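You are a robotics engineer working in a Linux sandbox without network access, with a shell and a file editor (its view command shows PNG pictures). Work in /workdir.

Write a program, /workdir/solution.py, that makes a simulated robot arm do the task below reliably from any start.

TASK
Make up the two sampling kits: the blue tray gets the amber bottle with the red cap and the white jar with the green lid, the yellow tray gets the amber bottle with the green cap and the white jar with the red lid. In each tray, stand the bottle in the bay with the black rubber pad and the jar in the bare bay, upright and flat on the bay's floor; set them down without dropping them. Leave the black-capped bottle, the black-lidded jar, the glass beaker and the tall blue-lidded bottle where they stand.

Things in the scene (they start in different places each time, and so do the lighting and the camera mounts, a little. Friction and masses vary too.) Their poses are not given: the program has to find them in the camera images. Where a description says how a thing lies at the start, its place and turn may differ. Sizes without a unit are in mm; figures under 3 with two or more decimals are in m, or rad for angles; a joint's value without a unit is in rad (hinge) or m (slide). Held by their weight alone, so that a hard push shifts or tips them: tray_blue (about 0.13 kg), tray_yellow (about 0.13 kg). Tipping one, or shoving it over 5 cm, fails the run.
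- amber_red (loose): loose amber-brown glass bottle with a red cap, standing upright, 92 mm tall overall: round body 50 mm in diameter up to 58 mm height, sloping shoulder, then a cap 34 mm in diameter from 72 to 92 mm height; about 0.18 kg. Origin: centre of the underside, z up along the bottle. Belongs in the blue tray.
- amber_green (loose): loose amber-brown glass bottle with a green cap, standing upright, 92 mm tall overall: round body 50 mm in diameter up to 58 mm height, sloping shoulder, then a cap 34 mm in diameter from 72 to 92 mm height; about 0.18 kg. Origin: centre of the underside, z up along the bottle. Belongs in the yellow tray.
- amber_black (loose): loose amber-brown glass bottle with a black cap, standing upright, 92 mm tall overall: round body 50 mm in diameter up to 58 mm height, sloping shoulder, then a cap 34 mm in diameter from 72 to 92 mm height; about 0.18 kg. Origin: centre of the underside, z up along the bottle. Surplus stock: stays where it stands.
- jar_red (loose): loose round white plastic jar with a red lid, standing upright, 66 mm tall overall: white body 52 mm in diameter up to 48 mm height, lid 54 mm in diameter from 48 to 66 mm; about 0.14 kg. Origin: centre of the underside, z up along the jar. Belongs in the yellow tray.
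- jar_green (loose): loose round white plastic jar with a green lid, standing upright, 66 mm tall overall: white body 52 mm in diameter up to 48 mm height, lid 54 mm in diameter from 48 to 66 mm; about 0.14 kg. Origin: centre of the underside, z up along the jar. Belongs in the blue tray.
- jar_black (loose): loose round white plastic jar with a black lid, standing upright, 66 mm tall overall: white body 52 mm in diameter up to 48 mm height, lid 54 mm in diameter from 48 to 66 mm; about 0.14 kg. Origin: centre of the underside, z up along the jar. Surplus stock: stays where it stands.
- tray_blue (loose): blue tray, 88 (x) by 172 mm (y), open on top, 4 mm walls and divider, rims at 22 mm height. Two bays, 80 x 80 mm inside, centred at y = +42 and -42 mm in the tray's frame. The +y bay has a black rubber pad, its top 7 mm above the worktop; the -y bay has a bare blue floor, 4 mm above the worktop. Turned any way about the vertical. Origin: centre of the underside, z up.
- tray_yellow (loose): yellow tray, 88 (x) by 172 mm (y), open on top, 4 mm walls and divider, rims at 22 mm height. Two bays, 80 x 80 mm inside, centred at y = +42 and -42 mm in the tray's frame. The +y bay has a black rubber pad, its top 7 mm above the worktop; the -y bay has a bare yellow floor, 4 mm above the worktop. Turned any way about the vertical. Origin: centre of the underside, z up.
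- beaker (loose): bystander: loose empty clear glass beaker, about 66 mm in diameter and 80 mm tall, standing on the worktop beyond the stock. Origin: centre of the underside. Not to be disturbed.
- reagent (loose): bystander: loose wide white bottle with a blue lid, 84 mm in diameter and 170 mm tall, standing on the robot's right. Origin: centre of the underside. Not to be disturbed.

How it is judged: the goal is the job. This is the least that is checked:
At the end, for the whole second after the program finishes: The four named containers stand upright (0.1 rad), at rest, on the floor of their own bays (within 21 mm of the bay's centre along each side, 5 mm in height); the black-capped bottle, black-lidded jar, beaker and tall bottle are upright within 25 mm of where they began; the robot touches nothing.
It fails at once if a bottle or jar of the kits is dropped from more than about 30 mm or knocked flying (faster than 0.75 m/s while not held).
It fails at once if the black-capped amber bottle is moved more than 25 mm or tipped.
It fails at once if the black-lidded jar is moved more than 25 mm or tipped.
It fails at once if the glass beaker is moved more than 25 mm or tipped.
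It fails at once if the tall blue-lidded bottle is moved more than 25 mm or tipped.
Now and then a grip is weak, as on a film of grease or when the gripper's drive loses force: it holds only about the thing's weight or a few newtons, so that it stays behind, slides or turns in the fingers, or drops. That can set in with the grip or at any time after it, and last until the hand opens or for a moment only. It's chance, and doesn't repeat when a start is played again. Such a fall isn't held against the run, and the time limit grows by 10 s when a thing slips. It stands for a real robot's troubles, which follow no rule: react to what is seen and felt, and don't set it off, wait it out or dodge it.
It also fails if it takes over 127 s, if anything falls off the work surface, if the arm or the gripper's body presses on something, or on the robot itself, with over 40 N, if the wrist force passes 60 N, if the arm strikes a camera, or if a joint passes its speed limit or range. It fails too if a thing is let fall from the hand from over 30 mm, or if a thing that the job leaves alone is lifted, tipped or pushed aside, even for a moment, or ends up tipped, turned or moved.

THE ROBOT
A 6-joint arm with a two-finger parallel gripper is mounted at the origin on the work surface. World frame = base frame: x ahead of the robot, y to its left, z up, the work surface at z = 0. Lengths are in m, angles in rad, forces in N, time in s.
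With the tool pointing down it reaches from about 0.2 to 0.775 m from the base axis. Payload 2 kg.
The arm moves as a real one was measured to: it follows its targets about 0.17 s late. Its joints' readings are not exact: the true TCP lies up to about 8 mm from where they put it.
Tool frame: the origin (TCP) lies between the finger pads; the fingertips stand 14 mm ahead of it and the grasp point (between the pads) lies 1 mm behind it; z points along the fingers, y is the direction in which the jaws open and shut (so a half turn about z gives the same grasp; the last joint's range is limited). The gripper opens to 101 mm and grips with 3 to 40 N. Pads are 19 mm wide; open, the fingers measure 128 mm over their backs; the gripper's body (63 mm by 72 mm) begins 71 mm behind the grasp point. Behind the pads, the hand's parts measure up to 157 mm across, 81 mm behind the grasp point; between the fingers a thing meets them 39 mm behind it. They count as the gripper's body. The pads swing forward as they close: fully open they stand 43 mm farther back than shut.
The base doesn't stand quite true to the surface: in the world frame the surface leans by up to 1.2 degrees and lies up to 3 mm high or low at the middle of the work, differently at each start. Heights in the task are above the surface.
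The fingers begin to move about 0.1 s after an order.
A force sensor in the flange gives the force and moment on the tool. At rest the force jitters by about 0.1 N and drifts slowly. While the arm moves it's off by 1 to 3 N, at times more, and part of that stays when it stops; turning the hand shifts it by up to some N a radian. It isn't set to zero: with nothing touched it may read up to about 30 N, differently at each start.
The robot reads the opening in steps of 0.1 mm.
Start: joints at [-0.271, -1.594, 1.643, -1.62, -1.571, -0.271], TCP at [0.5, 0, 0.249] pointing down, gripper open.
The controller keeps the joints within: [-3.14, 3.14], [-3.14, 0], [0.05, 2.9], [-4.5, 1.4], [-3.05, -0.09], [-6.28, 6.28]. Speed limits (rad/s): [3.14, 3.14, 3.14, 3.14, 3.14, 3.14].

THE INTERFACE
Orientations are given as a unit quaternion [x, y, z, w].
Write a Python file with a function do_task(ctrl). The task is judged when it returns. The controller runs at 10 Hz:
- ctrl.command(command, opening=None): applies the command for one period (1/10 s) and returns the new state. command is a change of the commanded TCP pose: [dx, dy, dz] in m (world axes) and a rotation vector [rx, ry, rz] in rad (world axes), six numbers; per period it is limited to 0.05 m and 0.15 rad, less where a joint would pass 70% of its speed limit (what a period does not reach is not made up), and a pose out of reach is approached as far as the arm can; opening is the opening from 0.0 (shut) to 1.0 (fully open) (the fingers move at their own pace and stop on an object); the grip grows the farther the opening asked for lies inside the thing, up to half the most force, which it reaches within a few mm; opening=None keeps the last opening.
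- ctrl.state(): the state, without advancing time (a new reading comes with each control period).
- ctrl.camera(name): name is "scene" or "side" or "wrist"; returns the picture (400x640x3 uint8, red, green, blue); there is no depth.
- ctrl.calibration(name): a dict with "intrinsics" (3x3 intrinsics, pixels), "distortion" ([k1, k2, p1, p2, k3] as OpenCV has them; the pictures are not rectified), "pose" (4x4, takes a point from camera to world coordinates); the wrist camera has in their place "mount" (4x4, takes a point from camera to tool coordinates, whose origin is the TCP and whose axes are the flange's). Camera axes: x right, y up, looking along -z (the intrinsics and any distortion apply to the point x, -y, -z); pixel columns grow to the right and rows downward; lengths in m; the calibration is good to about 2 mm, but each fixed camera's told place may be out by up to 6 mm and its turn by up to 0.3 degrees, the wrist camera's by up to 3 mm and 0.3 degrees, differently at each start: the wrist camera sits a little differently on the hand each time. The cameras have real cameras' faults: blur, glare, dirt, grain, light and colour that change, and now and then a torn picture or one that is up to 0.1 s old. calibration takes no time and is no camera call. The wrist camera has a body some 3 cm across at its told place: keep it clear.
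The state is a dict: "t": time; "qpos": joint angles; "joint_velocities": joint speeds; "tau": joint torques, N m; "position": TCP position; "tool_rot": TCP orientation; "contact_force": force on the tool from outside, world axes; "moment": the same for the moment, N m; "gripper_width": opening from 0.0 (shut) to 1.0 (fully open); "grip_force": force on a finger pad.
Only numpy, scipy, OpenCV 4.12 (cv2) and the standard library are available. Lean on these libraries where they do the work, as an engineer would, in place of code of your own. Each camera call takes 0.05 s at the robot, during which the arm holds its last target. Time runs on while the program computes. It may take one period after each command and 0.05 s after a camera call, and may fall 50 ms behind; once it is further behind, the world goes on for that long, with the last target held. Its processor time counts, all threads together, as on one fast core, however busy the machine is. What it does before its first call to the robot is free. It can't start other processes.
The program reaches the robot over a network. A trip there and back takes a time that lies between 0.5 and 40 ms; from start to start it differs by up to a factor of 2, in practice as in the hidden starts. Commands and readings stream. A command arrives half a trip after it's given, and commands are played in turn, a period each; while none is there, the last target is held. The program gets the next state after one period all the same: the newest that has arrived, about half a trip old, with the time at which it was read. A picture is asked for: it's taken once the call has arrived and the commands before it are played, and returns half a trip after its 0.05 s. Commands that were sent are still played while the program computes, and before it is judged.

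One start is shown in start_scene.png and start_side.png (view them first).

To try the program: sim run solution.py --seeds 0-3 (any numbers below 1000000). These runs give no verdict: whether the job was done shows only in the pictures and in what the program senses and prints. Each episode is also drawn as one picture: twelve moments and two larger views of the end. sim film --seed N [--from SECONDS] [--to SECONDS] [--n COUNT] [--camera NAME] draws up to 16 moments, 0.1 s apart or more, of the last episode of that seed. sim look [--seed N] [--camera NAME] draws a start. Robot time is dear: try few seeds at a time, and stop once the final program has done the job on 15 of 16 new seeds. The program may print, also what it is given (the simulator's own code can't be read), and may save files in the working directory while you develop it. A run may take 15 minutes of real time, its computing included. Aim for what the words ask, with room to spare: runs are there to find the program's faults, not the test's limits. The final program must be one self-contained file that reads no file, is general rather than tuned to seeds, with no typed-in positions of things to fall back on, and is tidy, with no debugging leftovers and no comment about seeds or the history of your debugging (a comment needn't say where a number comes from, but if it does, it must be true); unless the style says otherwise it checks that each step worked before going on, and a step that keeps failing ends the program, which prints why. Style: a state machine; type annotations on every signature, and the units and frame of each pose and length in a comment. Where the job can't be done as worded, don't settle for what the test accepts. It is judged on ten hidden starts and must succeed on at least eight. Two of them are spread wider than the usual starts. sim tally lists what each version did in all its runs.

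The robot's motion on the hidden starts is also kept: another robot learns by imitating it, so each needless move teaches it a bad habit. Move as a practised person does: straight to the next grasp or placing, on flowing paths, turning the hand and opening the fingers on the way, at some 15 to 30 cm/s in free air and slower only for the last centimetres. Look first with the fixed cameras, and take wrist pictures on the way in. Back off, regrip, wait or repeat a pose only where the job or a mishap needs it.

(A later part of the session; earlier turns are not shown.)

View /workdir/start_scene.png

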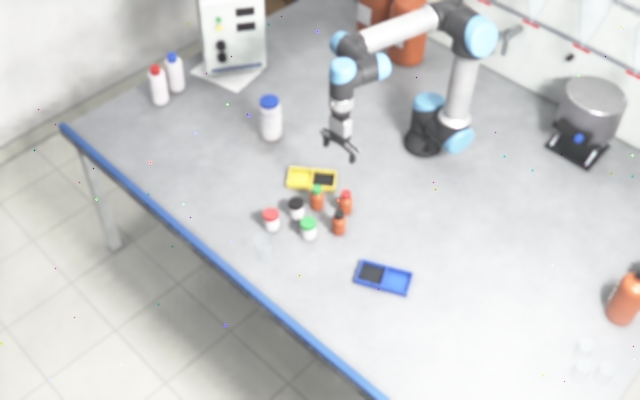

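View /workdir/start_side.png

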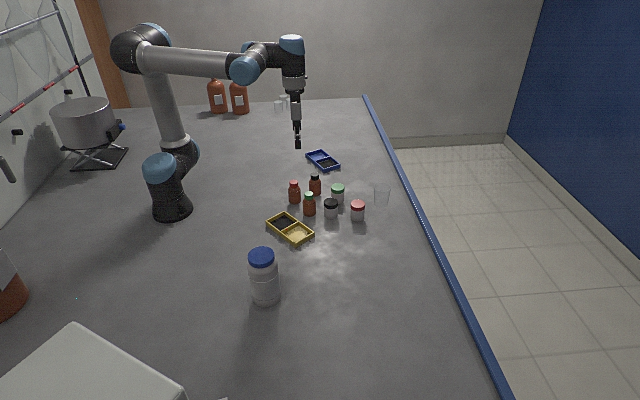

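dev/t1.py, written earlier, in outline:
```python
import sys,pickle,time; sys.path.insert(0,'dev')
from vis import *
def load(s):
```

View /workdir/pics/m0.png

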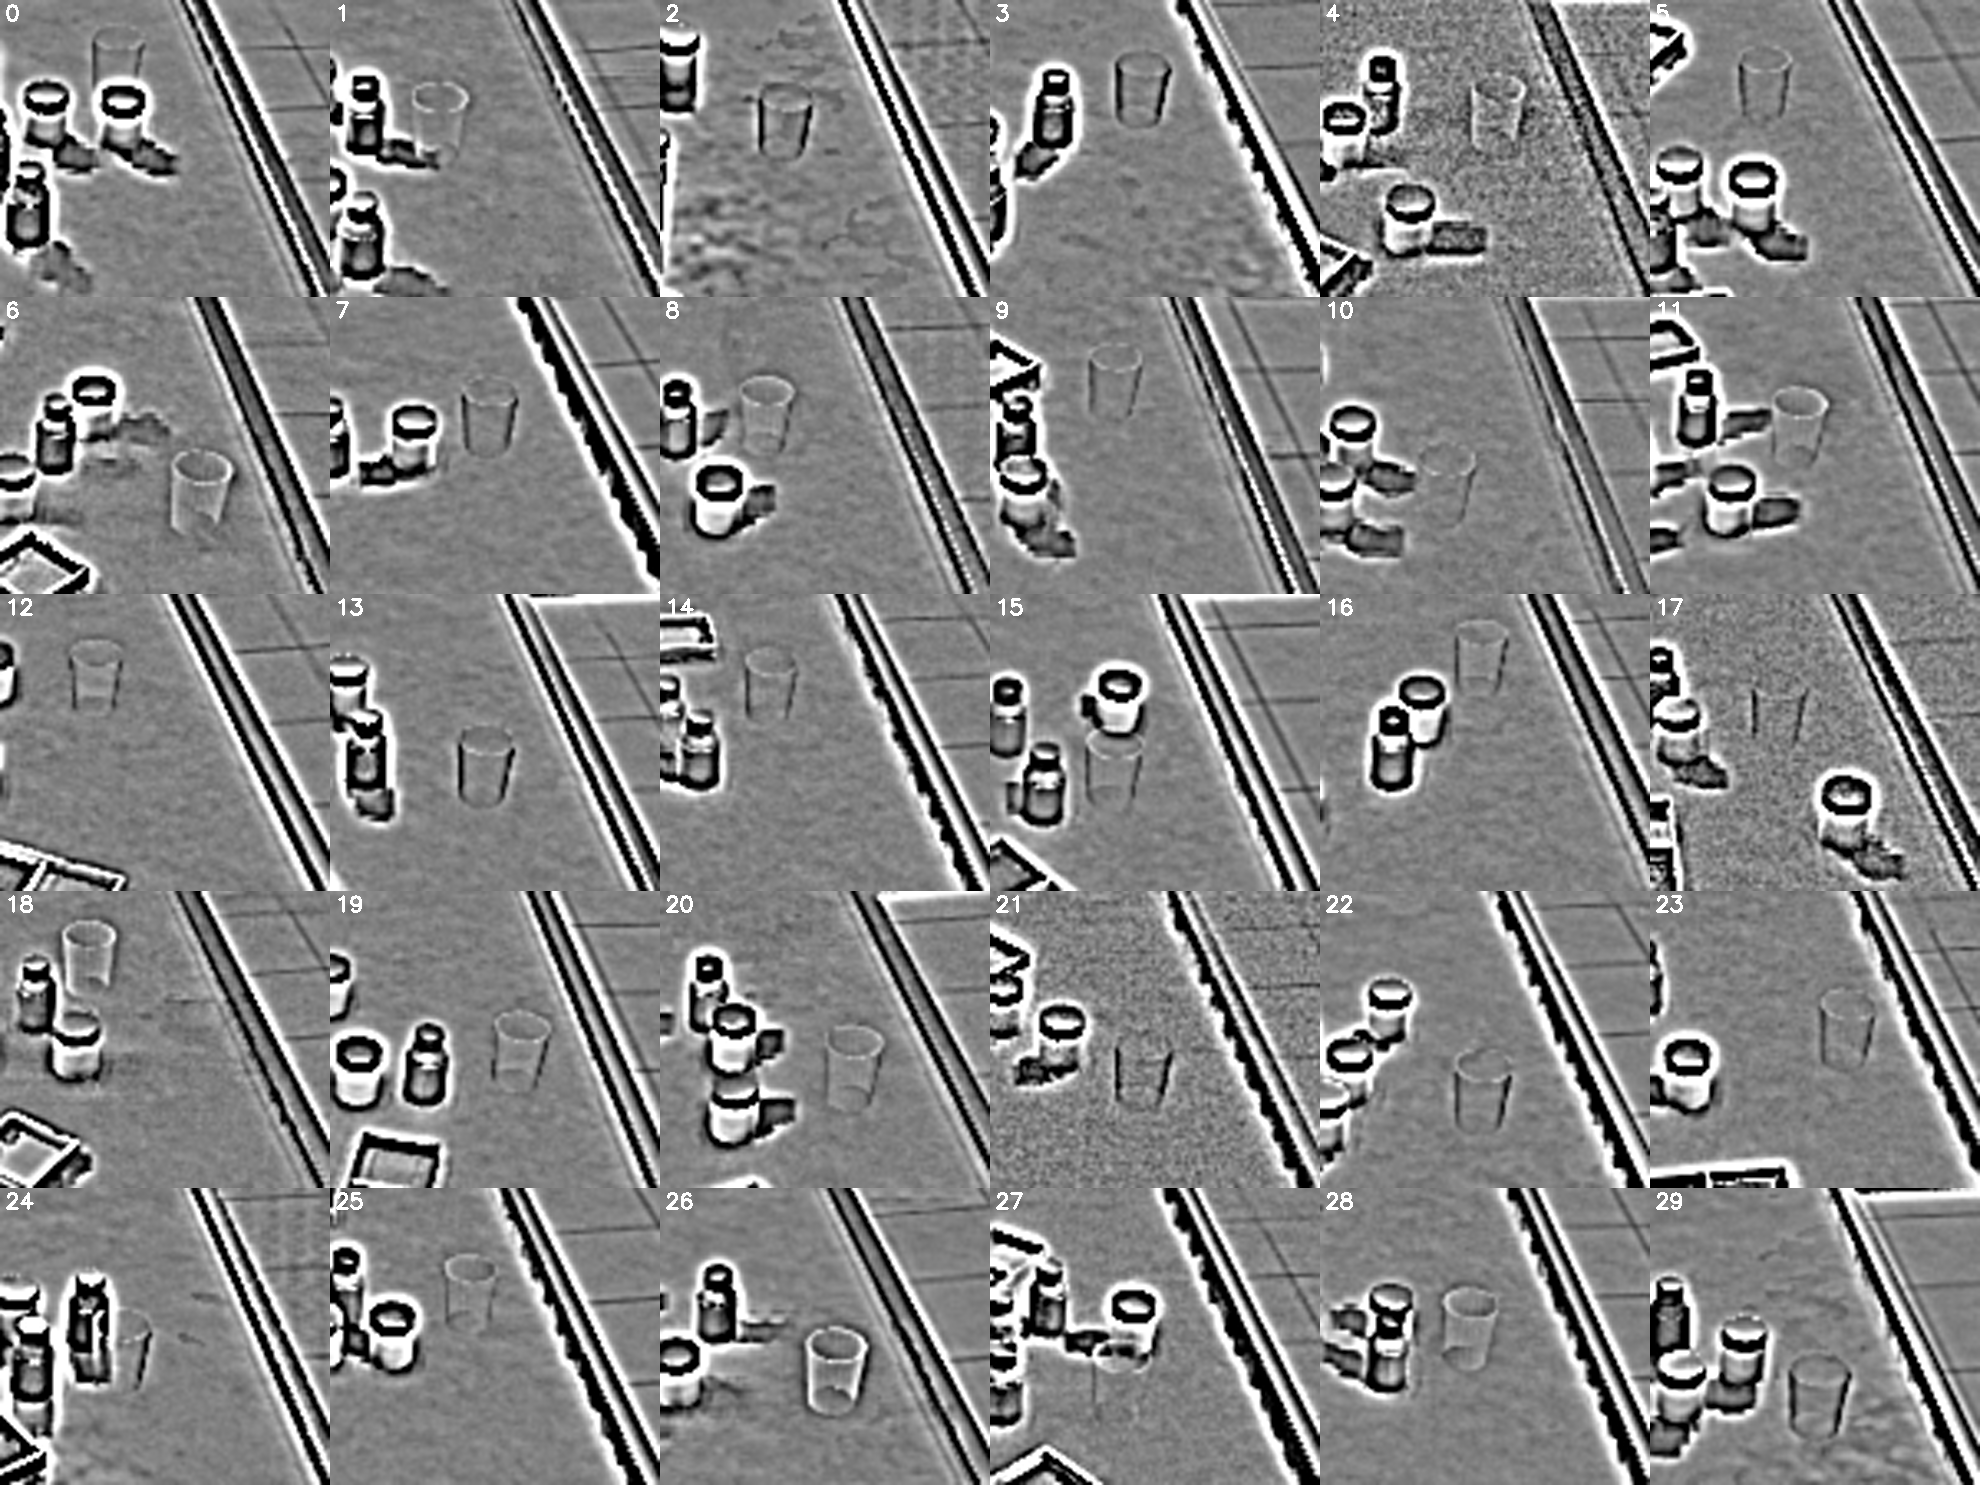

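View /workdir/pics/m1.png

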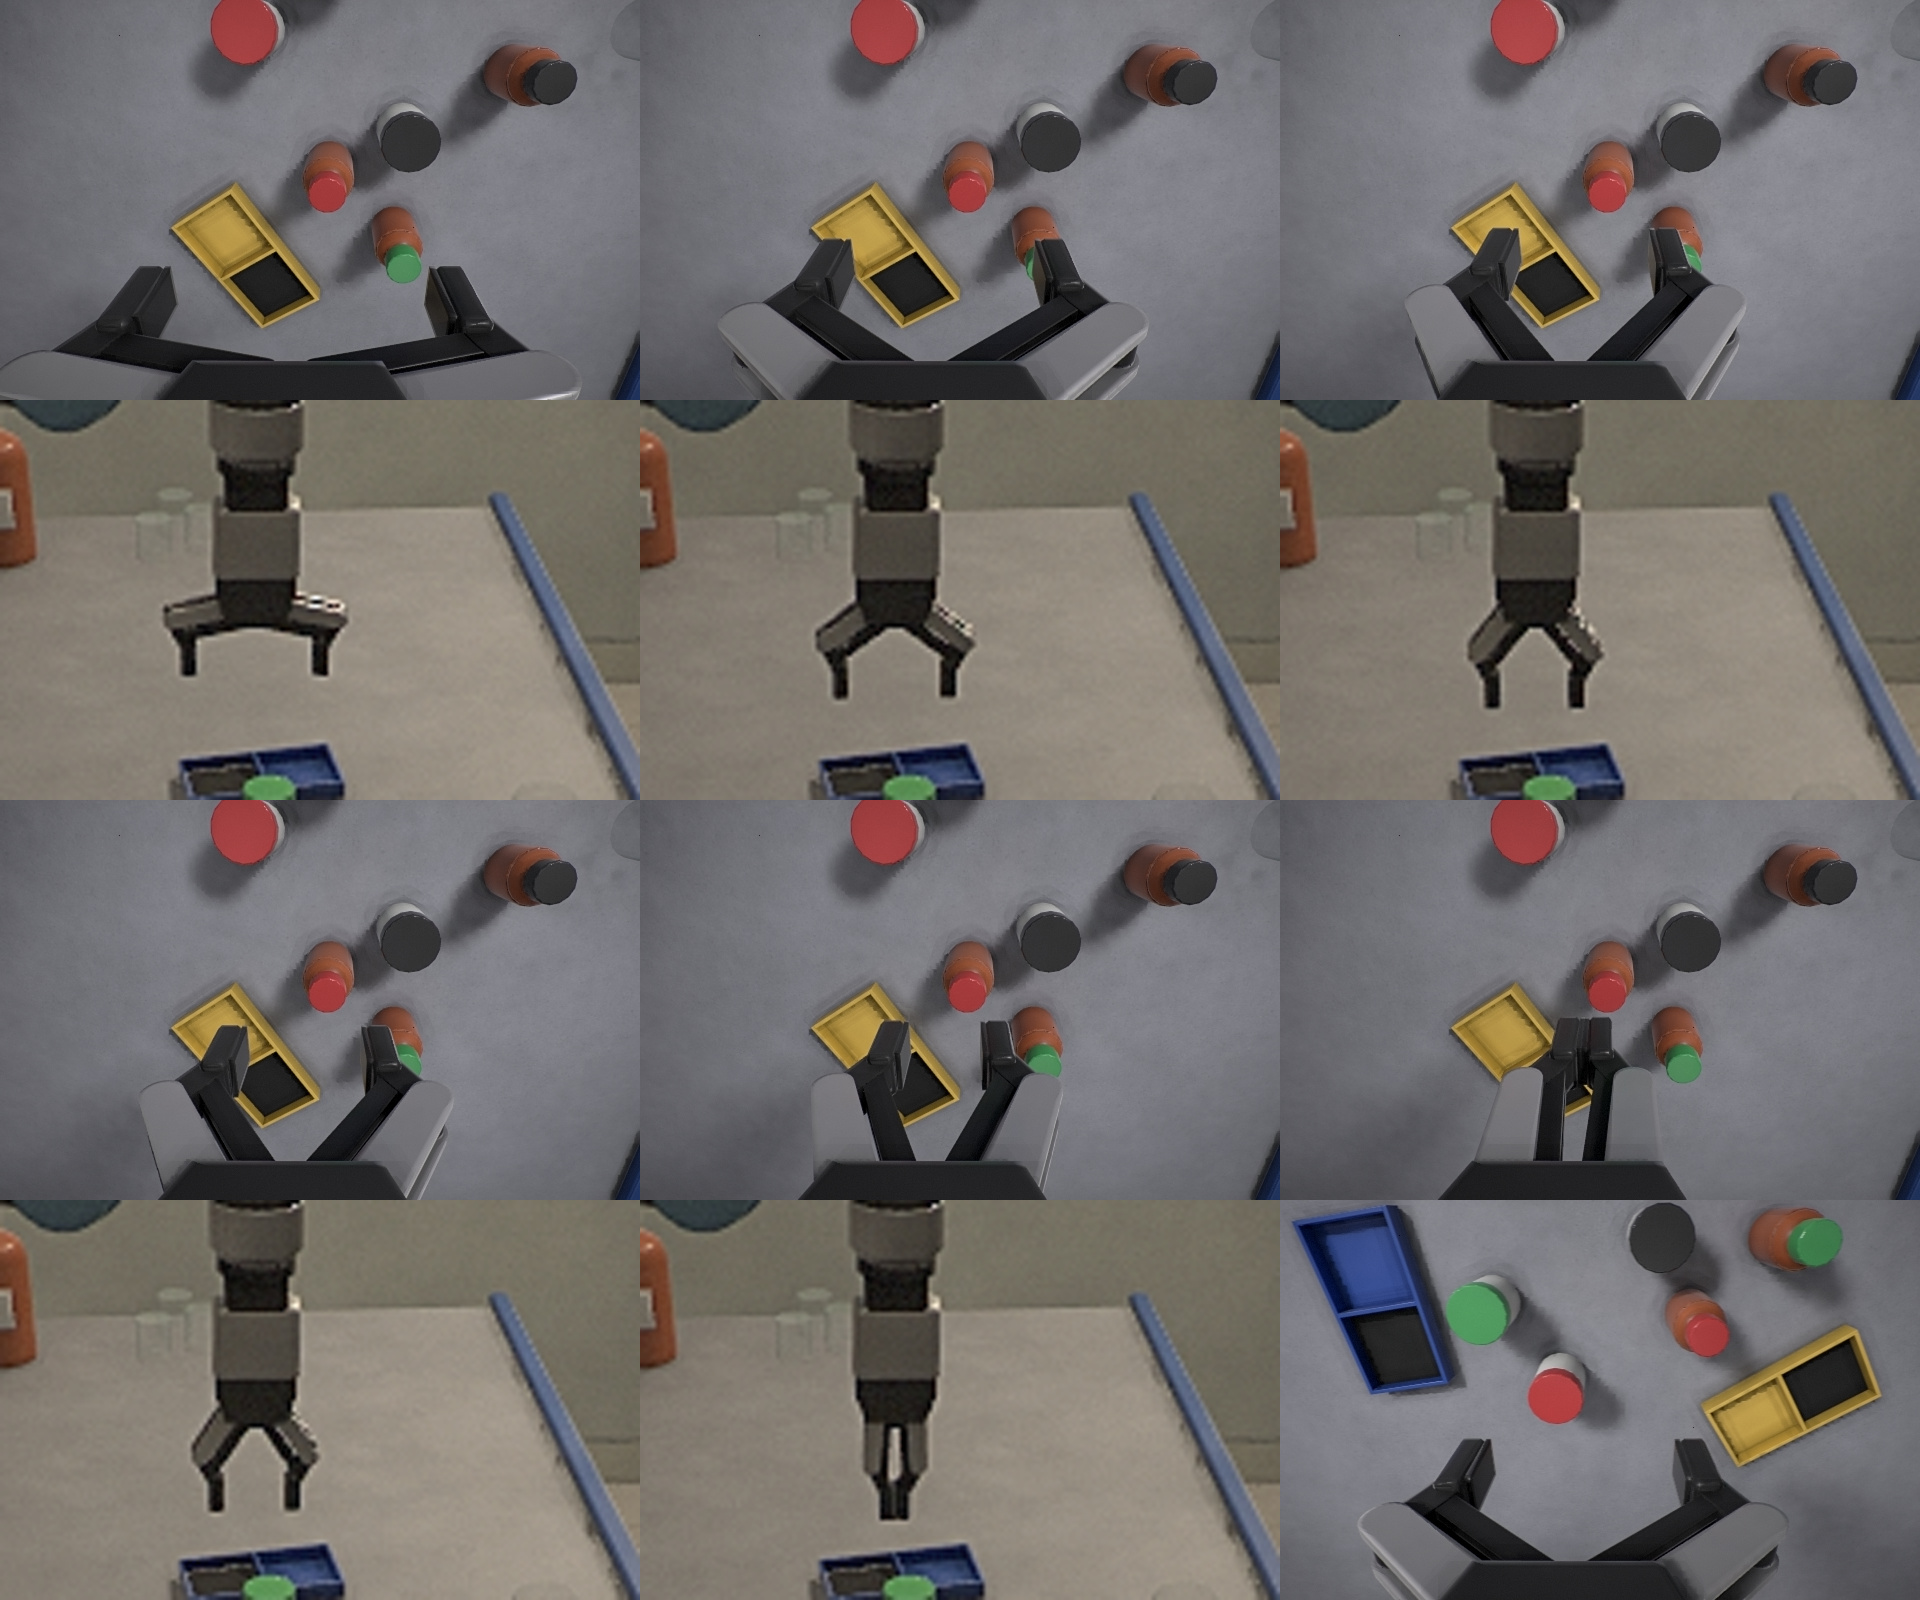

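```bash
cd /workdir; cat >> dev/vis.py <<'E'

def sample(im,uv):
    return cv2.remap(im,uv.astype(np.float32),None,cv2.INTER_LINEAR,borderValue=0)
def fit_outline(view,colour,model,pose,reaches,zsig=.01,usable=None):
    ev=view.evidence(colour); usable=view.valid if usable is None else usable
    prior=np.array(pose,float); pose=prior.copy(); N=96
    for reach in reaches:
        uv=view.project(posed(model,pose[:3],pose[3]))
        idx=cv2.convexHull(uv.astype(np.float32),returnPoints=False).ravel(); idx=np.append(idx,idx[0])
        seg=np.diff(uv[idx],axis=0); L=np.linalg.norm(seg,axis=1)+1e-9; cum=np.r_[0,np.cumsum(L)]
        at=(np.arange(N)+.5)/N*cum[-1]; k=np.searchsorted(cum,at)-1; f=((at-cum[k])/L[k])[:,None]
        pts=model[idx[k]]*(1-f)+model[idx[k+1]]*f
        nrm=seg[k][:,::-1]*[1,-1]/L[k,None]
        px=view.project(posed(pts,pose[:3],pose[3]))
        off=np.arange(-reach-3,reach+3.1,.5)
        rays=px[:,None]+off[None,:,None]*nrm[:,None]
        prof=sample(ev,rays); ok=sample(usable,rays)
        ker=np.r_[np.ones(6),0,-np.ones(6)][None]/6
        drop=cv2.filter2D(prof,-1,ker)*(cv2.erode(ok,np.ones((1,13)))>.99)
        drop[:,:6]=drop[:,-6:]=0
        j=np.argmax(drop*(1-.3*abs(off)/reach),1); r=np.arange(N)
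        good=drop[r,j]>.25
        if good.sum()<15: return pose,0,0
        edge=px+off[j][:,None]*nrm
        if reach==reaches[-1]:
            o2=np.arange(-2.5,2.6,.5)
            rgb=sample(view.im,edge[:,None]+o2[None,:,None]*nrm[:,None])
            g=np.linalg.norm(np.diff(rgb-rgb.mean(2,keepdims=True),axis=1),axis=2)**2+1e-9
            edge=edge+((g*(o2[1:]-.25)).sum(1)/g.sum(1))[:,None]*nrm
        def res(q): return np.r_[((view.project(posed(pts[good],q[:3],q[3]))-edge[good])*nrm[good]).sum(1),(q-prior)/[.03,.03,zsig,.3]]
        sol=least_squares(res,pose,loss="cauchy",f_scale=max(reach/5,.7),x_scale=[.001,.001,.003,.02],max_nfev=8,xtol=1e-4,ftol=1e-3)
        pose=sol.x
    e=abs(sol.fun[:-4])
    return pose,(e<1.2).sum()/N,(e<1.2).sum()/max((ok.min(1)>.99).sum(),1)
E
cat > dev/t3.py <<'E'
import sys,pickle,time; sys.path.insert(0,'dev')
from t1 import *
np.set_printoptions(precision=1,suppress=True,linewidth=200)
L,P,C=pickle.load(open('/workdir/data/motion.pkl','rb')); R=pickle.load(open('data/res.pkl','rb'))
cam=Camera(C['wrist'])
def tool(s):
    T=np.eye(4); T[:3,:3]=Rotation.from_quat(s['tool_rot']).as_matrix(); T[:3,3]=s['position']; return T
def fit(v,n,res):
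    p,yaw,_=res[n]; c=n.split('_')[1]
    sh=BOTTLE if n[0]=='a' else JAR
    return fit_outline(v,c,TRAY if n[0]=='t' else cylinder(sh.cap_radius,sh.cap_base,sh.height),np.r_[p,yaw],(18,6,3))
for n,a,b,im in P:
    if n!='wrist': continue
    t=time.process_time();v=View(cam,im,tool(a)); o=[fit(v,n,R[3]) for n in ('amber_red','jar_red','tray_yellow')]
    print(f"{a['t']:.2f} dy {1000*(b['position'][1]-a['position'][1]):.1f}",*[f"{q[:3]*1000} {s:.2f}" for q,s,_ in o],f'{time.process_time()-t:.3f}')
for s in range(30):
    v=load(s)[2]; out=[]
    for n in ('amber_red','amber_green','jar_red','jar_green','tray_yellow','tray_blue'):
        q,a,b=fit(v,n,R[s])
        if a>.3: out.append(f"{n[0]}{n.split('_')[1][0]}{(q[:3]-R[s][n][0])*1000} {a:.2f}/{b:.2f}")
    print(s,*out)
E
OMP_NUM_THREADS=1 python3 dev/t3.py
```

```text
0.00 dy -0.0 [506.4 -42.6 -12.5] 0.94 [438.   96.  -10.8] 1.00 [ 420.1 -157.2    4.2] 0.85 0.039
2.80 dy 0.0 [511.5 -48.1 -14.4] 0.96 [441.5  91.9  -9.9] 0.76 [ 422.4 -156.1   12.7] 0.40 0.031
3.71 dy 0.0 [511.5 -48.  -14.1] 0.96 [441.5  91.9 -10.1] 0.76 [ 421.2 -157.3    7.5] 0.40 0.027
4.61 dy 0.0 [511.5 -48.2 -14.7] 0.97 [441.5  91.9 -10.3] 0.76 [ 422.5 -156.1   12.8] 0.40 0.028
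5.51 dy 0.0 [511.5 -48.1 -14.5] 0.95 [441.5  92.  -10.2] 0.76 [ 422.5 -156.    13.1] 0.40 0.030
6.41 dy -0.0 [511.5 -48.2 -14.7] 0.97 [441.5  92.  -10.3] 0.76 [ 422.4 -156.4   12. ] 0.39 0.027
7.32 dy -0.0 [511.5 -48.2 -14.6] 0.96 [441.6  92.   -9.9] 0.76 [ 422.4 -156.7   10.9] 0.33 0.026
10.52 dy -0.0 [506.4 -42.6 -12.7] 0.95 [438.2  95.9 -10.5] 1.00 [ 420.2 -157.     4.5] 0.78 0.027
10.67 dy 4.0 [506.6 -42.5 -11.8] 0.93 [438.1  95.9 -10.4] 1.00 [ 420.  -157.2    4.1] 0.82 0.031
10.82 dy 6.4 [507.  -43.  -11.3] 0.90 [438.2  95.7 -10.7] 0.99 [ 420.2 -156.9    4.1] 0.82 0.028
10.97 dy 8.1 [507.5 -43.6 -10.4] 0.91 [438.4  95.1 -10.4] 1.00 [ 420.5 -156.3    4.1] 0.84 0.028
11.12 dy 6.7 [507.8 -44.1 -10. ] 0.94 [438.5  94.6 -10.5] 1.00 [ 420.4 -156.4    3.2] 0.85 0.029
11.28 dy 6.9 [507.8 -44.7 -10.7] 0.93 [438.7  94.1 -10.5] 1.00 [ 420.5 -155.9    3. ] 0.86 0.029
11.43 dy 7.0 [507.8 -45.5 -11.2] 0.94 [438.9  93.6 -10.2] 1.00 [ 420.5 -155.9    2.6] 0.83 0.031
12.07 dy -0.0 [507.6 -46.8 -12.8] 0.97 [439.1  93.  -10.1] 1.00 [ 421.8 -156.4    4.5] 0.46 0.029
12.32 dy -7.7 [507.7 -46.3 -12. ] 0.98 [439.   93.1 -10.1] 1.00 [ 417.7 -160.4   -4.4] 0.74 0.030
12.57 dy -8.9 [507.8 -44.8 -10.7] 0.92 [438.8  94.1 -10.2] 0.99 [ 420.6 -155.9    3.4] 0.86 0.030
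12.82 dy -9.0 [507.4 -43.6 -10.6] 0.89 [438.3  95.2 -10.5] 0.99 [ 420.2 -157.     3.5] 0.82 0.030
13.47 dy -0.0 [506.5 -42.6 -12.4] 0.95 [438.1  95.9 -10.6] 1.00 [ 420.  -157.4    4. ] 0.82 0.029
14.73 dy 0.0 [507.7 -42.5  -6.5] 0.98 [438.2  95.5  -7.4] 0.59 [ 418.3 -158.4    1.3] 0.52 0.032
0 ag[ -1.3   0.7 -20. ] 0.90/0.90 jr[ 2.2 -0.3 -5.7] 1.00/1.00 ty[ 5.3 -3.5  6.7] 1.00/1.00 tb[ 7.4 -4.5 10. ] 0.48/0.98
1 ag[-3.9 -4.  -8.6] 1.00/1.00 jr[-1.3 -2.1 -1.7] 1.00/1.00 jg[  2.3   3.4 -11.9] 0.53/1.04 ty[3.8 3.3 9.6] 0.76/1.09 tb[ 1.7 -8.6 12.4] 0.91/0.91
2 ar[ -0.6 -11.   -9.7] 0.96/0.96 ag[ -5.9  -6.  -16.6] 0.97/0.97 jr[-4.6 -6.3 -8. ] 1.00/1.00 ty[ 2.8 -8.8  4.7] 0.68/1.05 tb[ 1.9 -3.6  8.1] 0.46/0.79
3 ar[ -5.2  -2.5 -11.4] 0.93/0.93 ag[ -0.7  -5.3 -11.1] 0.99/0.99 jr[ -5.9   3.9 -10.5] 1.00/1.00 jg[-2.3  6.1 -7.7] 1.00/1.00 ty[4.3 2.9 4.5] 0.85/1.00 tb[1.5 0.2 3. ] 0.67/1.08
4 ar[ 3.6  0.2 -7.3] 0.90/0.90 ag[ -4.6   2.4 -17. ] 0.98/0.98 jg[ 2.6 -0.5 -7.6] 1.00/1.00 ty[ 7.1 -0.2  7.7] 0.93/1.01 tb[ 9.7 -6.5  8.6] 0.91/0.91
5 ar[ 1.1  4.6 -9.8] 0.95/0.95 ag[  4.1  -7.4 -15.3] 0.79/1.07 jr[ 3.9  1.  -5.8] 1.00/1.00 tb[ 7.4 -1.2  6.1] 0.33/1.00
6 ar[-2.7 -0.7 -1.7] 0.90/0.90 jr[ 1.1 -4.7 -7.4] 0.53/1.00 jg[-3.9  1.2 -9.2] 0.86/0.86 ty[-0.4 -4.9 18.5] 0.39/1.06 tb[ 1.7 -1.1  7.7] 0.42/1.05
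7 ar[ 1.   0.4 -4.8] 0.92/0.92 ag[ 8.  -4.4 -4.3] 0.84/1.03 jg[ 1.5 -0.9 -5.9] 1.00/1.00 ty[ 6.9 -2.4  8. ] 0.41/1.03
8 ar[-8.  -2.6 -7.8] 0.91/0.91 ag[ -3.1   5.3 -12.8] 1.00/1.00 jr[-1.8 -3.1 -5.7] 1.00/1.00 jg[-2.   2.6 -5.2] 1.00/1.00 ty[-0.4 -2.5  7.1] 0.75/1.03 tb[-2.3  2.5  3.5] 0.76/1.04
9 ar[ 4.2 -5.2 -7.6] 1.00/1.00 ag[  0.3  -2.5 -12.3] 0.83/0.83 jr[ 1.5 -2.2 -9.6] 1.00/1.00 jg[ -1.9  -8.9 -12.7] 1.00/1.00 tb[  8.  -10.9   7.3] 0.52/1.00
10 ar[-0.3 -2.2 -1.5] 0.91/0.91 ag[ -7.3  -6.9 -18.8] 1.00/1.00 jg[  1.5 -13.8  -8.9] 0.31/1.11 ty[  4.  -10.5  10. ] 0.66/1.03 tb[-0.7 -4.3  5.3] 0.85/1.02
11 ar[ -1.1  -8.7 -11.2] 0.92/0.92 ag[  0.8  -5.1 -17.4] 1.00/1.00 jr[ -2.5   0.2 -14.2] 1.00/1.00 tb[ 1.1 -3.5 -1.4] 0.52/1.02
12 ar[ -0.7   2.9 -10.2] 0.89/0.89 ag[ 1.5  0.6 -6.9] 1.00/1.00 jr[ 0.   3.1 -5.5] 1.00/1.00 ty[ 8.6 -0.1 10. ] 0.40/1.00 tb[-0.2 -5.4  7.2] 0.46/0.73
13 ar[ 2.5 -3.3 -9.3] 0.99/0.99 ag[ -3.   -7.6 -10.3] 1.00/1.00 jr[ 4.2 -2.  -2.1] 1.00/1.00 ty[ 5.8 -5.3  4.1] 0.65/1.03 tb[ 4.5  0.9 -0. ] 0.33/1.07
14 jr[ 2.2 -1.2  3.7] 1.00/1.00 jg[-3.2 -4.6 -9.7] 1.00/1.00 tb[ 0.8 -8.3  1.6] 0.53/1.02
15 ar[-4.5 -3.8 -8.2] 0.96/0.96 jr[ 3.2 -2.8 -4.9] 1.00/1.00 jg[ 0.1 -1.4 -6.1] 1.00/1.00 ty[  2.3 -10.3  12.3] 0.85/1.04 tb[ 4.5 -1.9  1.1] 0.32/1.00
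16 ar[-4.  -6.6 -5.2] 0.95/0.95 ag[ -9.4  -6.8 -14.4] 0.98/0.98 jg[  0.9 -14.9  -7.7] 0.59/0.59 ty[  2.8 -10.6  12.9] 0.66/1.00 tb[  1.5 -13.4   1.6] 0.33/1.07
17 ar[ -7.6  -3.7 -21.5] 0.83/0.83 ag[-11.8   9.1 -15.7] 0.62/1.05 jg[-3.3  1.1 -5.2] 1.00/1.00 ty[ 3.8 -0.5  7. ] 0.52/1.02
18 ag[ -6.  -10.5 -22.9] 0.92/0.92 jg[ -0.3 -10.8   1.7] 0.84/1.07 ty[  5.5 -12.    1.6] 0.39/1.03 tb[  4.5 -10.4   7.3] 0.99/0.99
19 ag[ -3.2   5.2 -14.4] 1.00/1.00 jr[ 7.4  1.6 -3.1] 0.64/1.02 jg[ -2.2  -7.4 -14.4] 1.00/1.00 ty[ 5.  -3.6  3.8] 0.73/1.01
20 ar[-3.5 -5.3 -6.5] 0.95/0.95 ag[ -1.2   5.  -12. ] 1.00/1.00 jr[-1.5 -0.8 -6.8] 1.00/1.00 ty[ 1.1 -1.7  4.2] 1.00/1.00
21 ar[-2.1 -7.  -4.8] 0.99/0.99 ag[ 1.7 -9.5 -9.4] 1.00/1.00 jr[ 0.2 -0.3 -4.3] 1.00/1.00
22 ar[  3.7   3.2 -16.1] 0.97/0.97 ag[  0.7  -1.3 -15.1] 1.00/1.00 jg[ 10.   -9.3 -12.1] 0.60/0.98 ty[12.  -6.6 10.6] 0.40/0.90 tb[  5.7 -14.   13.6] 0.58/0.81
23 ar[ 3.6 -9.4 -3.7] 0.91/0.91 ag[ 6.   1.4 -9.4] 0.93/0.93 jr[ 1.9 -2.5 -5.3] 1.00/1.00 jg[  3.2 -11.5  -5.8] 0.99/0.99 ty[  7.8 -10.9  15.3] 0.30/0.74
24 jg[ 4.7  5.3 -8.5] 1.00/1.00 ty[0.3 0.8 2.2] 0.95/0.95 tb[8.3 6.  0.9] 0.78/1.01
25 ar[  0.8  -8.7 -17. ] 0.90/0.90 ag[ -6.9 -12.6 -19.8] 0.94/0.94 jr[ 2.4 -3.7 -2. ] 1.00/1.00 jg[ 4.3 -0.9 -1.1] 0.44/1.00 tb[ 3.9 -8.8  6. ] 0.49/1.04
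26 ag[ -5.8  -1.8 -20.4] 1.00/1.00 jr[ 1.5 -2.  -7.5] 1.00/1.00 jg[ -2.7  -8.1 -16.9] 0.92/0.92 ty[-2.4 -0.7 25.3] 0.43/1.00 tb[-1.8 -4.2 -1.9] 0.89/1.04
27 jr[-1.6 -5.7 -5.8] 1.00/1.00 jg[ 0.4 -4.2 -6.6] 1.00/1.00 tb[ 4.6 -8.2 15.5] 0.40/1.03
28 ar[ 4.3 -1.  -0.8] 0.97/0.97 ag[ -3.7   3.  -16.6] 1.00/1.00 jg[ -2.   -1.4 -12.7] 0.98/0.98 ty[ 6.8 -4.3  8.9] 0.51/1.00 tb[  8.1 -10.9   2. ] 0.43/1.02
29 ag[ -4.  -10.   -7.2] 1.00/1.00 ty[-0.2  1.6  1.1] 0.64/1.03
```

```bash
cd /workdir; cat > dev/t4.py <<'E'
import sys,pickle,time; sys.path.insert(0,'dev')
from t1 import *
R=pickle.load(open('data/res.pkl','rb'))
T=[]
for s,n in [(3,'amber_red'),(3,'jar_red'),(3,'tray_yellow'),(26,'amber_green'),(11,'amber_green'),(11,'jar_red'),(18,'tray_blue'),(15,'tray_yellow'),(25,'amber_red'),(13,'amber_green'),(19,'jar_green'),(1,'tray_blue')]:
    v=load(s)[2]; p,yaw,_=R[s][n]; sh=BOTTLE if n[0]=='a' else JAR
    M=TRAY if n[0]=='t' else cylinder(sh.cap_radius,sh.cap_base,sh.height)
    q,a,b=fit_outline(v,n.split('_')[1],M,np.r_[p,yaw],(18,6,3))
    uv=v.project(posed(M,q[:3],q[3])); c=uv.mean(0); f=2.4 if n[0]=='t' else 6
    A=np.array([[f,0,250-f*c[0]],[0,f,250-f*c[1]]])
    im=cv2.warpAffine(v.raw[...,::-1],A,(500,500),flags=cv2.INTER_CUBIC)
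    for u in uv@A[:,:2].T+A[:,2]: cv2.circle(im,u.round().astype(int),1 if f>3 else 2,(255,255,255),-1)
    T.append(im)
cv2.imwrite('pics/m0.png',np.vstack([np.hstack(T[i:i+4]) for i in (0,4,8)]))
E
python3 dev/t4.py
```

View /workdir/pics/m0.png

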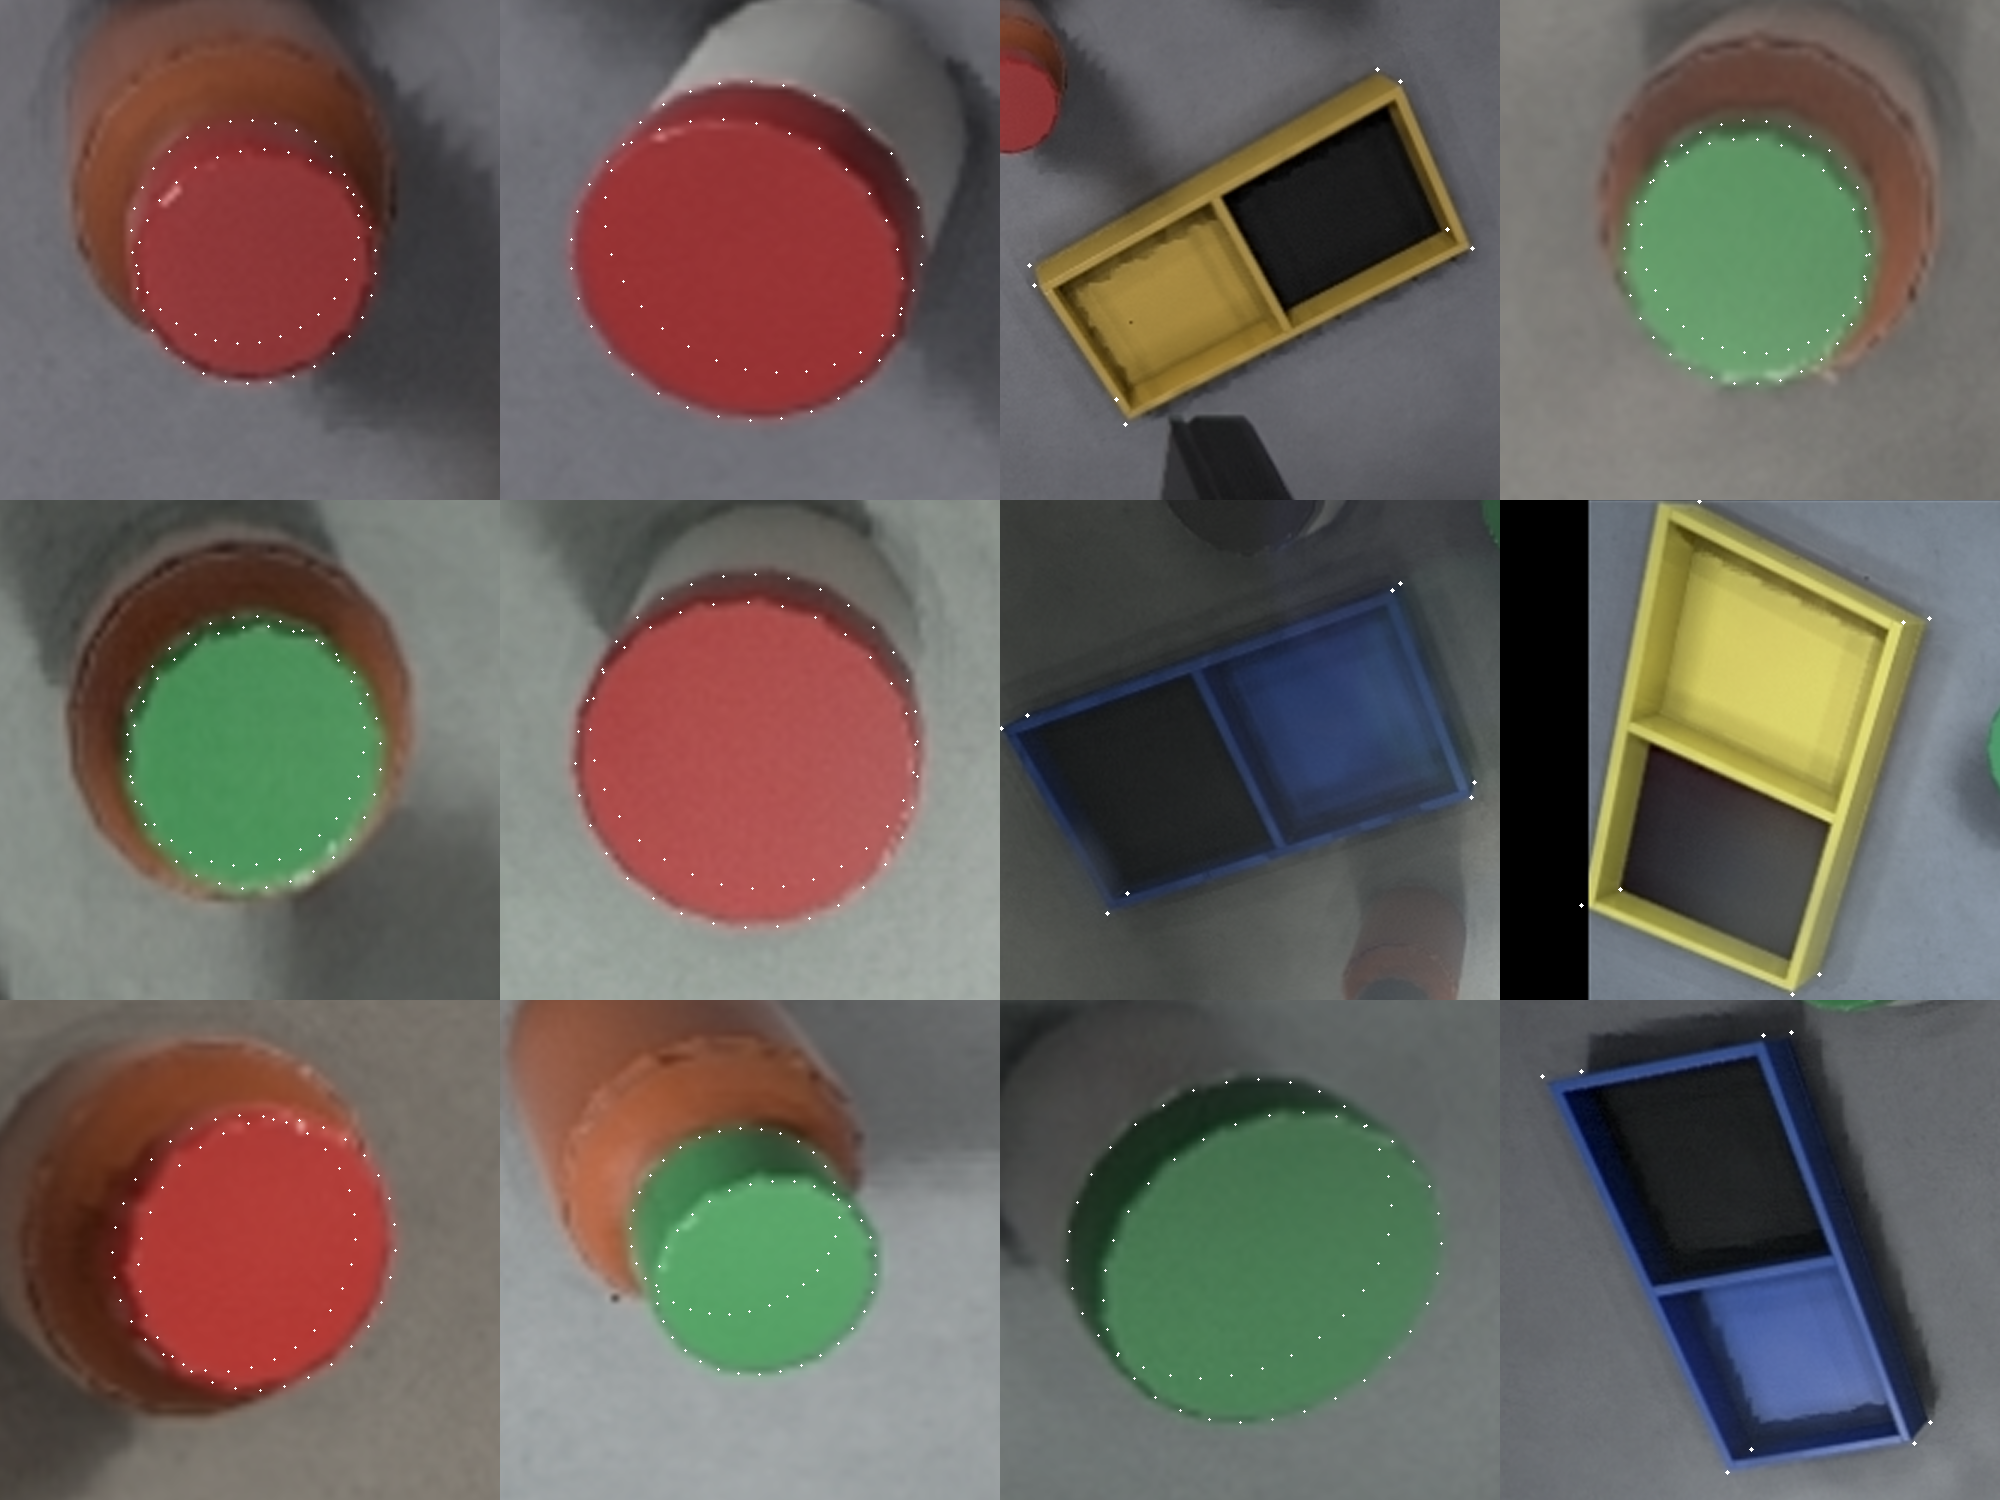

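```bash
cd /workdir; python3 - <<'E'
s=open('dev/vis.py').read()
a=s.index("            o2=np.arange"); b=s.index("        def res(q)")
s=s[:a]+'''            o2=np.arange(-4,4.1,.5)
            for _ in range(2):
                rgb=sample(view.im,edge[:,None]+o2[None,:,None]*nrm[:,None])
                ins,out=rgb[:,:3].mean(1,keepdims=True),rgb[:,-3:].mean(1,keepdims=True)
                t=((rgb-out)*(ins-out)).sum(2)/(((ins-out)**2).sum(2)+1e-9)
                edge=edge+((t.clip(0,1).mean(1)-.5)*8.5)[:,None]*nrm
'''+s[b:]
open('dev/vis.py','w').write(s)
s=open('dev/t3.py').read()
s=s[:s.index("for s in range(30)")].replace("(18,6,3))","(18,6,3),.03)")+'''
N=('amber_red','amber_green','jar_red','jar_green','tray_yellow','tray_blue');Z=np.full((30,6),np.nan)
for s in range(30):
    v=load(s)[2]
    for i,n in enumerate(N):
        q,a,b=fit(v,n,R[s])
        if a>.65: Z[s,i]=q[2]*1000
print(Z); print(np.nanmean(Z,0),np.nanstd(Z,0)); Z-=np.nanmean(Z,0); print(np.nanstd(Z-np.nanmean(Z,1)[:,None],0))
'''
open('dev/t3.py','w').write(s)
E
OMP_NUM_THREADS=1 python3 dev/t3.py
```

```text
0.00 dy -0.0 [505.4 -42.4 -16. ] 0.89 [436.6  96.9 -14.2] 0.99 [ 420.5 -156.7    3.1] 0.43 0.044
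2.80 dy 0.0 [511.7 -48.8 -16.3] 0.86 [441.5  92.5 -11.2] 0.76 [ 422.9 -156.6   14.8] 0.39 0.031
3.71 dy 0.0 [511.7 -48.7 -16. ] 0.86 [441.6  92.6 -10.7] 0.75 [ 423.  -158.7   13.6] 0.34 0.028
4.61 dy 0.0 [511.7 -48.8 -16.3] 0.84 [441.4  92.5 -11.4] 0.76 [ 422.8 -156.5   14.8] 0.39 0.028
5.51 dy 0.0 [511.7 -48.7 -16.3] 0.84 [441.5  92.5 -11.3] 0.75 [ 422.3 -159.8    9. ] 0.35 0.029
6.41 dy -0.0 [511.7 -48.8 -16.4] 0.84 [441.5  92.5 -11.1] 0.76 [ 423.4 -157.1   13.5] 0.36 0.031
7.32 dy -0.0 [511.7 -48.9 -16.6] 0.85 [441.5  92.5 -11.1] 0.76 [ 421.8 -160.1    7.9] 0.29 0.033
10.52 dy -0.0 [505.2 -42.4 -16.6] 0.92 [436.8  96.6 -13.5] 0.97 [ 420.6 -156.6    3.3] 0.43 0.032
10.67 dy 4.0 [505.9 -42.3 -14.5] 0.92 [436.7  96.8 -14. ] 1.00 [ 420.4 -156.7    2.9] 0.45 0.032
10.82 dy 6.4 [506.  -42.9 -14.9] 0.96 [436.6  96.5 -14.3] 1.00 [ 421.1 -156.5    5.3] 0.43 0.033
10.97 dy 8.1 [506.2 -44.  -14.9] 0.94 [436.3  96.1 -16. ] 0.99 [ 421.1 -155.6    5.2] 0.40 0.034
11.12 dy 6.7 [506.6 -45.1 -14.9] 0.95 [437.4  94.9 -13.5] 0.98 [ 420.8 -156.3    2.1] 0.51 0.033
11.28 dy 6.9 [506.7 -46.2 -15.8] 0.93 [436.7  94.6 -15.5] 1.00 [ 420.6 -156.2    1.9] 0.51 0.031
11.43 dy 7.0 [507.  -47.1 -15.6] 0.94 [437.4  93.8 -13.7] 1.00 [ 420.6 -155.9    2.1] 0.38 0.036
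12.07 dy -0.0 [507.5 -47.6 -14.9] 0.97 [437.4  93.  -14.3] 1.00 [ 421.5 -156.7    5.1] 0.46 0.033
12.32 dy -7.7 [507.2 -47.7 -15.6] 0.96 [438.   93.1 -13. ] 1.00 [ 417.6 -161.3   -4.4] 0.73 0.031
12.57 dy -8.9 [506.9 -45.8 -14.5] 0.93 [437.6  94.3 -13.4] 0.99 [ 420.6 -156.2    2.3] 0.52 0.031
12.82 dy -9.0 [506.  -44.1 -15.2] 0.94 [437.3  95.5 -12.8] 0.97 [ 420.4 -156.5    2.2] 0.46 0.031
13.47 dy -0.0 [505.3 -42.4 -16.4] 0.91 [436.7  96.8 -14. ] 0.97 [ 420.3 -156.9    2.8] 0.43 0.030
14.73 dy 0.0 [507.4 -42.3  -7.2] 0.98 [437.4  95.8  -8.6] 0.57 [ 418.1 -158.6    2.1] 0.51 0.030
[[  nan -32.1  -4.5   nan   6.1   nan]
 [  nan -13.4  -5.9   nan   nan  10.7]
 [-12.7 -26.6  -9.9   nan   nan   nan]
 [-17.1 -11.  -14.   -8.2   nan   nan]
 [ -7.9 -13.1   nan  -6.4   5.6   7. ]
 [-11.2 -14.3 -12.    nan   nan   nan]
 [ -2.    nan   nan  -1.3   nan   nan]
 [-10.3  -3.8   nan  -6.4   nan   nan]
 [ -8.8 -10.4  -4.   -8.1   nan   0.3]
 [-17.5 -23.5  -4.9  -7.3   nan   nan]
 [-20.3   nan   nan   nan   nan   4. ]
 [-12.8 -17.  -12.    nan   nan   nan]
 [ -7.1  -9.   -8.4   nan   nan   nan]
 [-10.4  -5.7  -3.7   nan   nan   nan]
 [  nan   nan   0.6  -9.6   nan   nan]
 [ -5.7   nan -11.5  -6.1   nan   nan]
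 [-15.8  -7.8   nan   nan   nan   nan]
 [-30.3   nan   nan  -0.4   nan   nan]
 [  nan -28.2   nan   2.1   nan   4.2]
 [  nan -10.1   nan -10.9   nan   nan]
 [-14.  -12.3  -7.5   nan   5.3   nan]
 [ -8.5  -6.2  -4.4   nan   nan   nan]
 [-23.3 -13.6   nan   nan   nan   nan]
 [  0.4  -6.   -6.2  -3.1   nan   nan]
 [  nan   nan   nan  -6.    nan   1. ]
 [  nan -11.7  -8.3   nan   nan   nan]
 [  nan -23.2 -10.   -7.4   nan  -2.9]
 [  nan   nan  -8.   -5.2   nan   nan]
 [-10.2 -12.3   nan -10.1   nan   nan]
 [  nan  -8.6   nan   nan   nan   nan]]
[-12.3 -13.9  -7.5  -5.9   5.7   3.5] [7.  7.6 3.6 3.5 0.3 4.2]
[4.3 5.3 3.8 4.9 3.  3. ]
```

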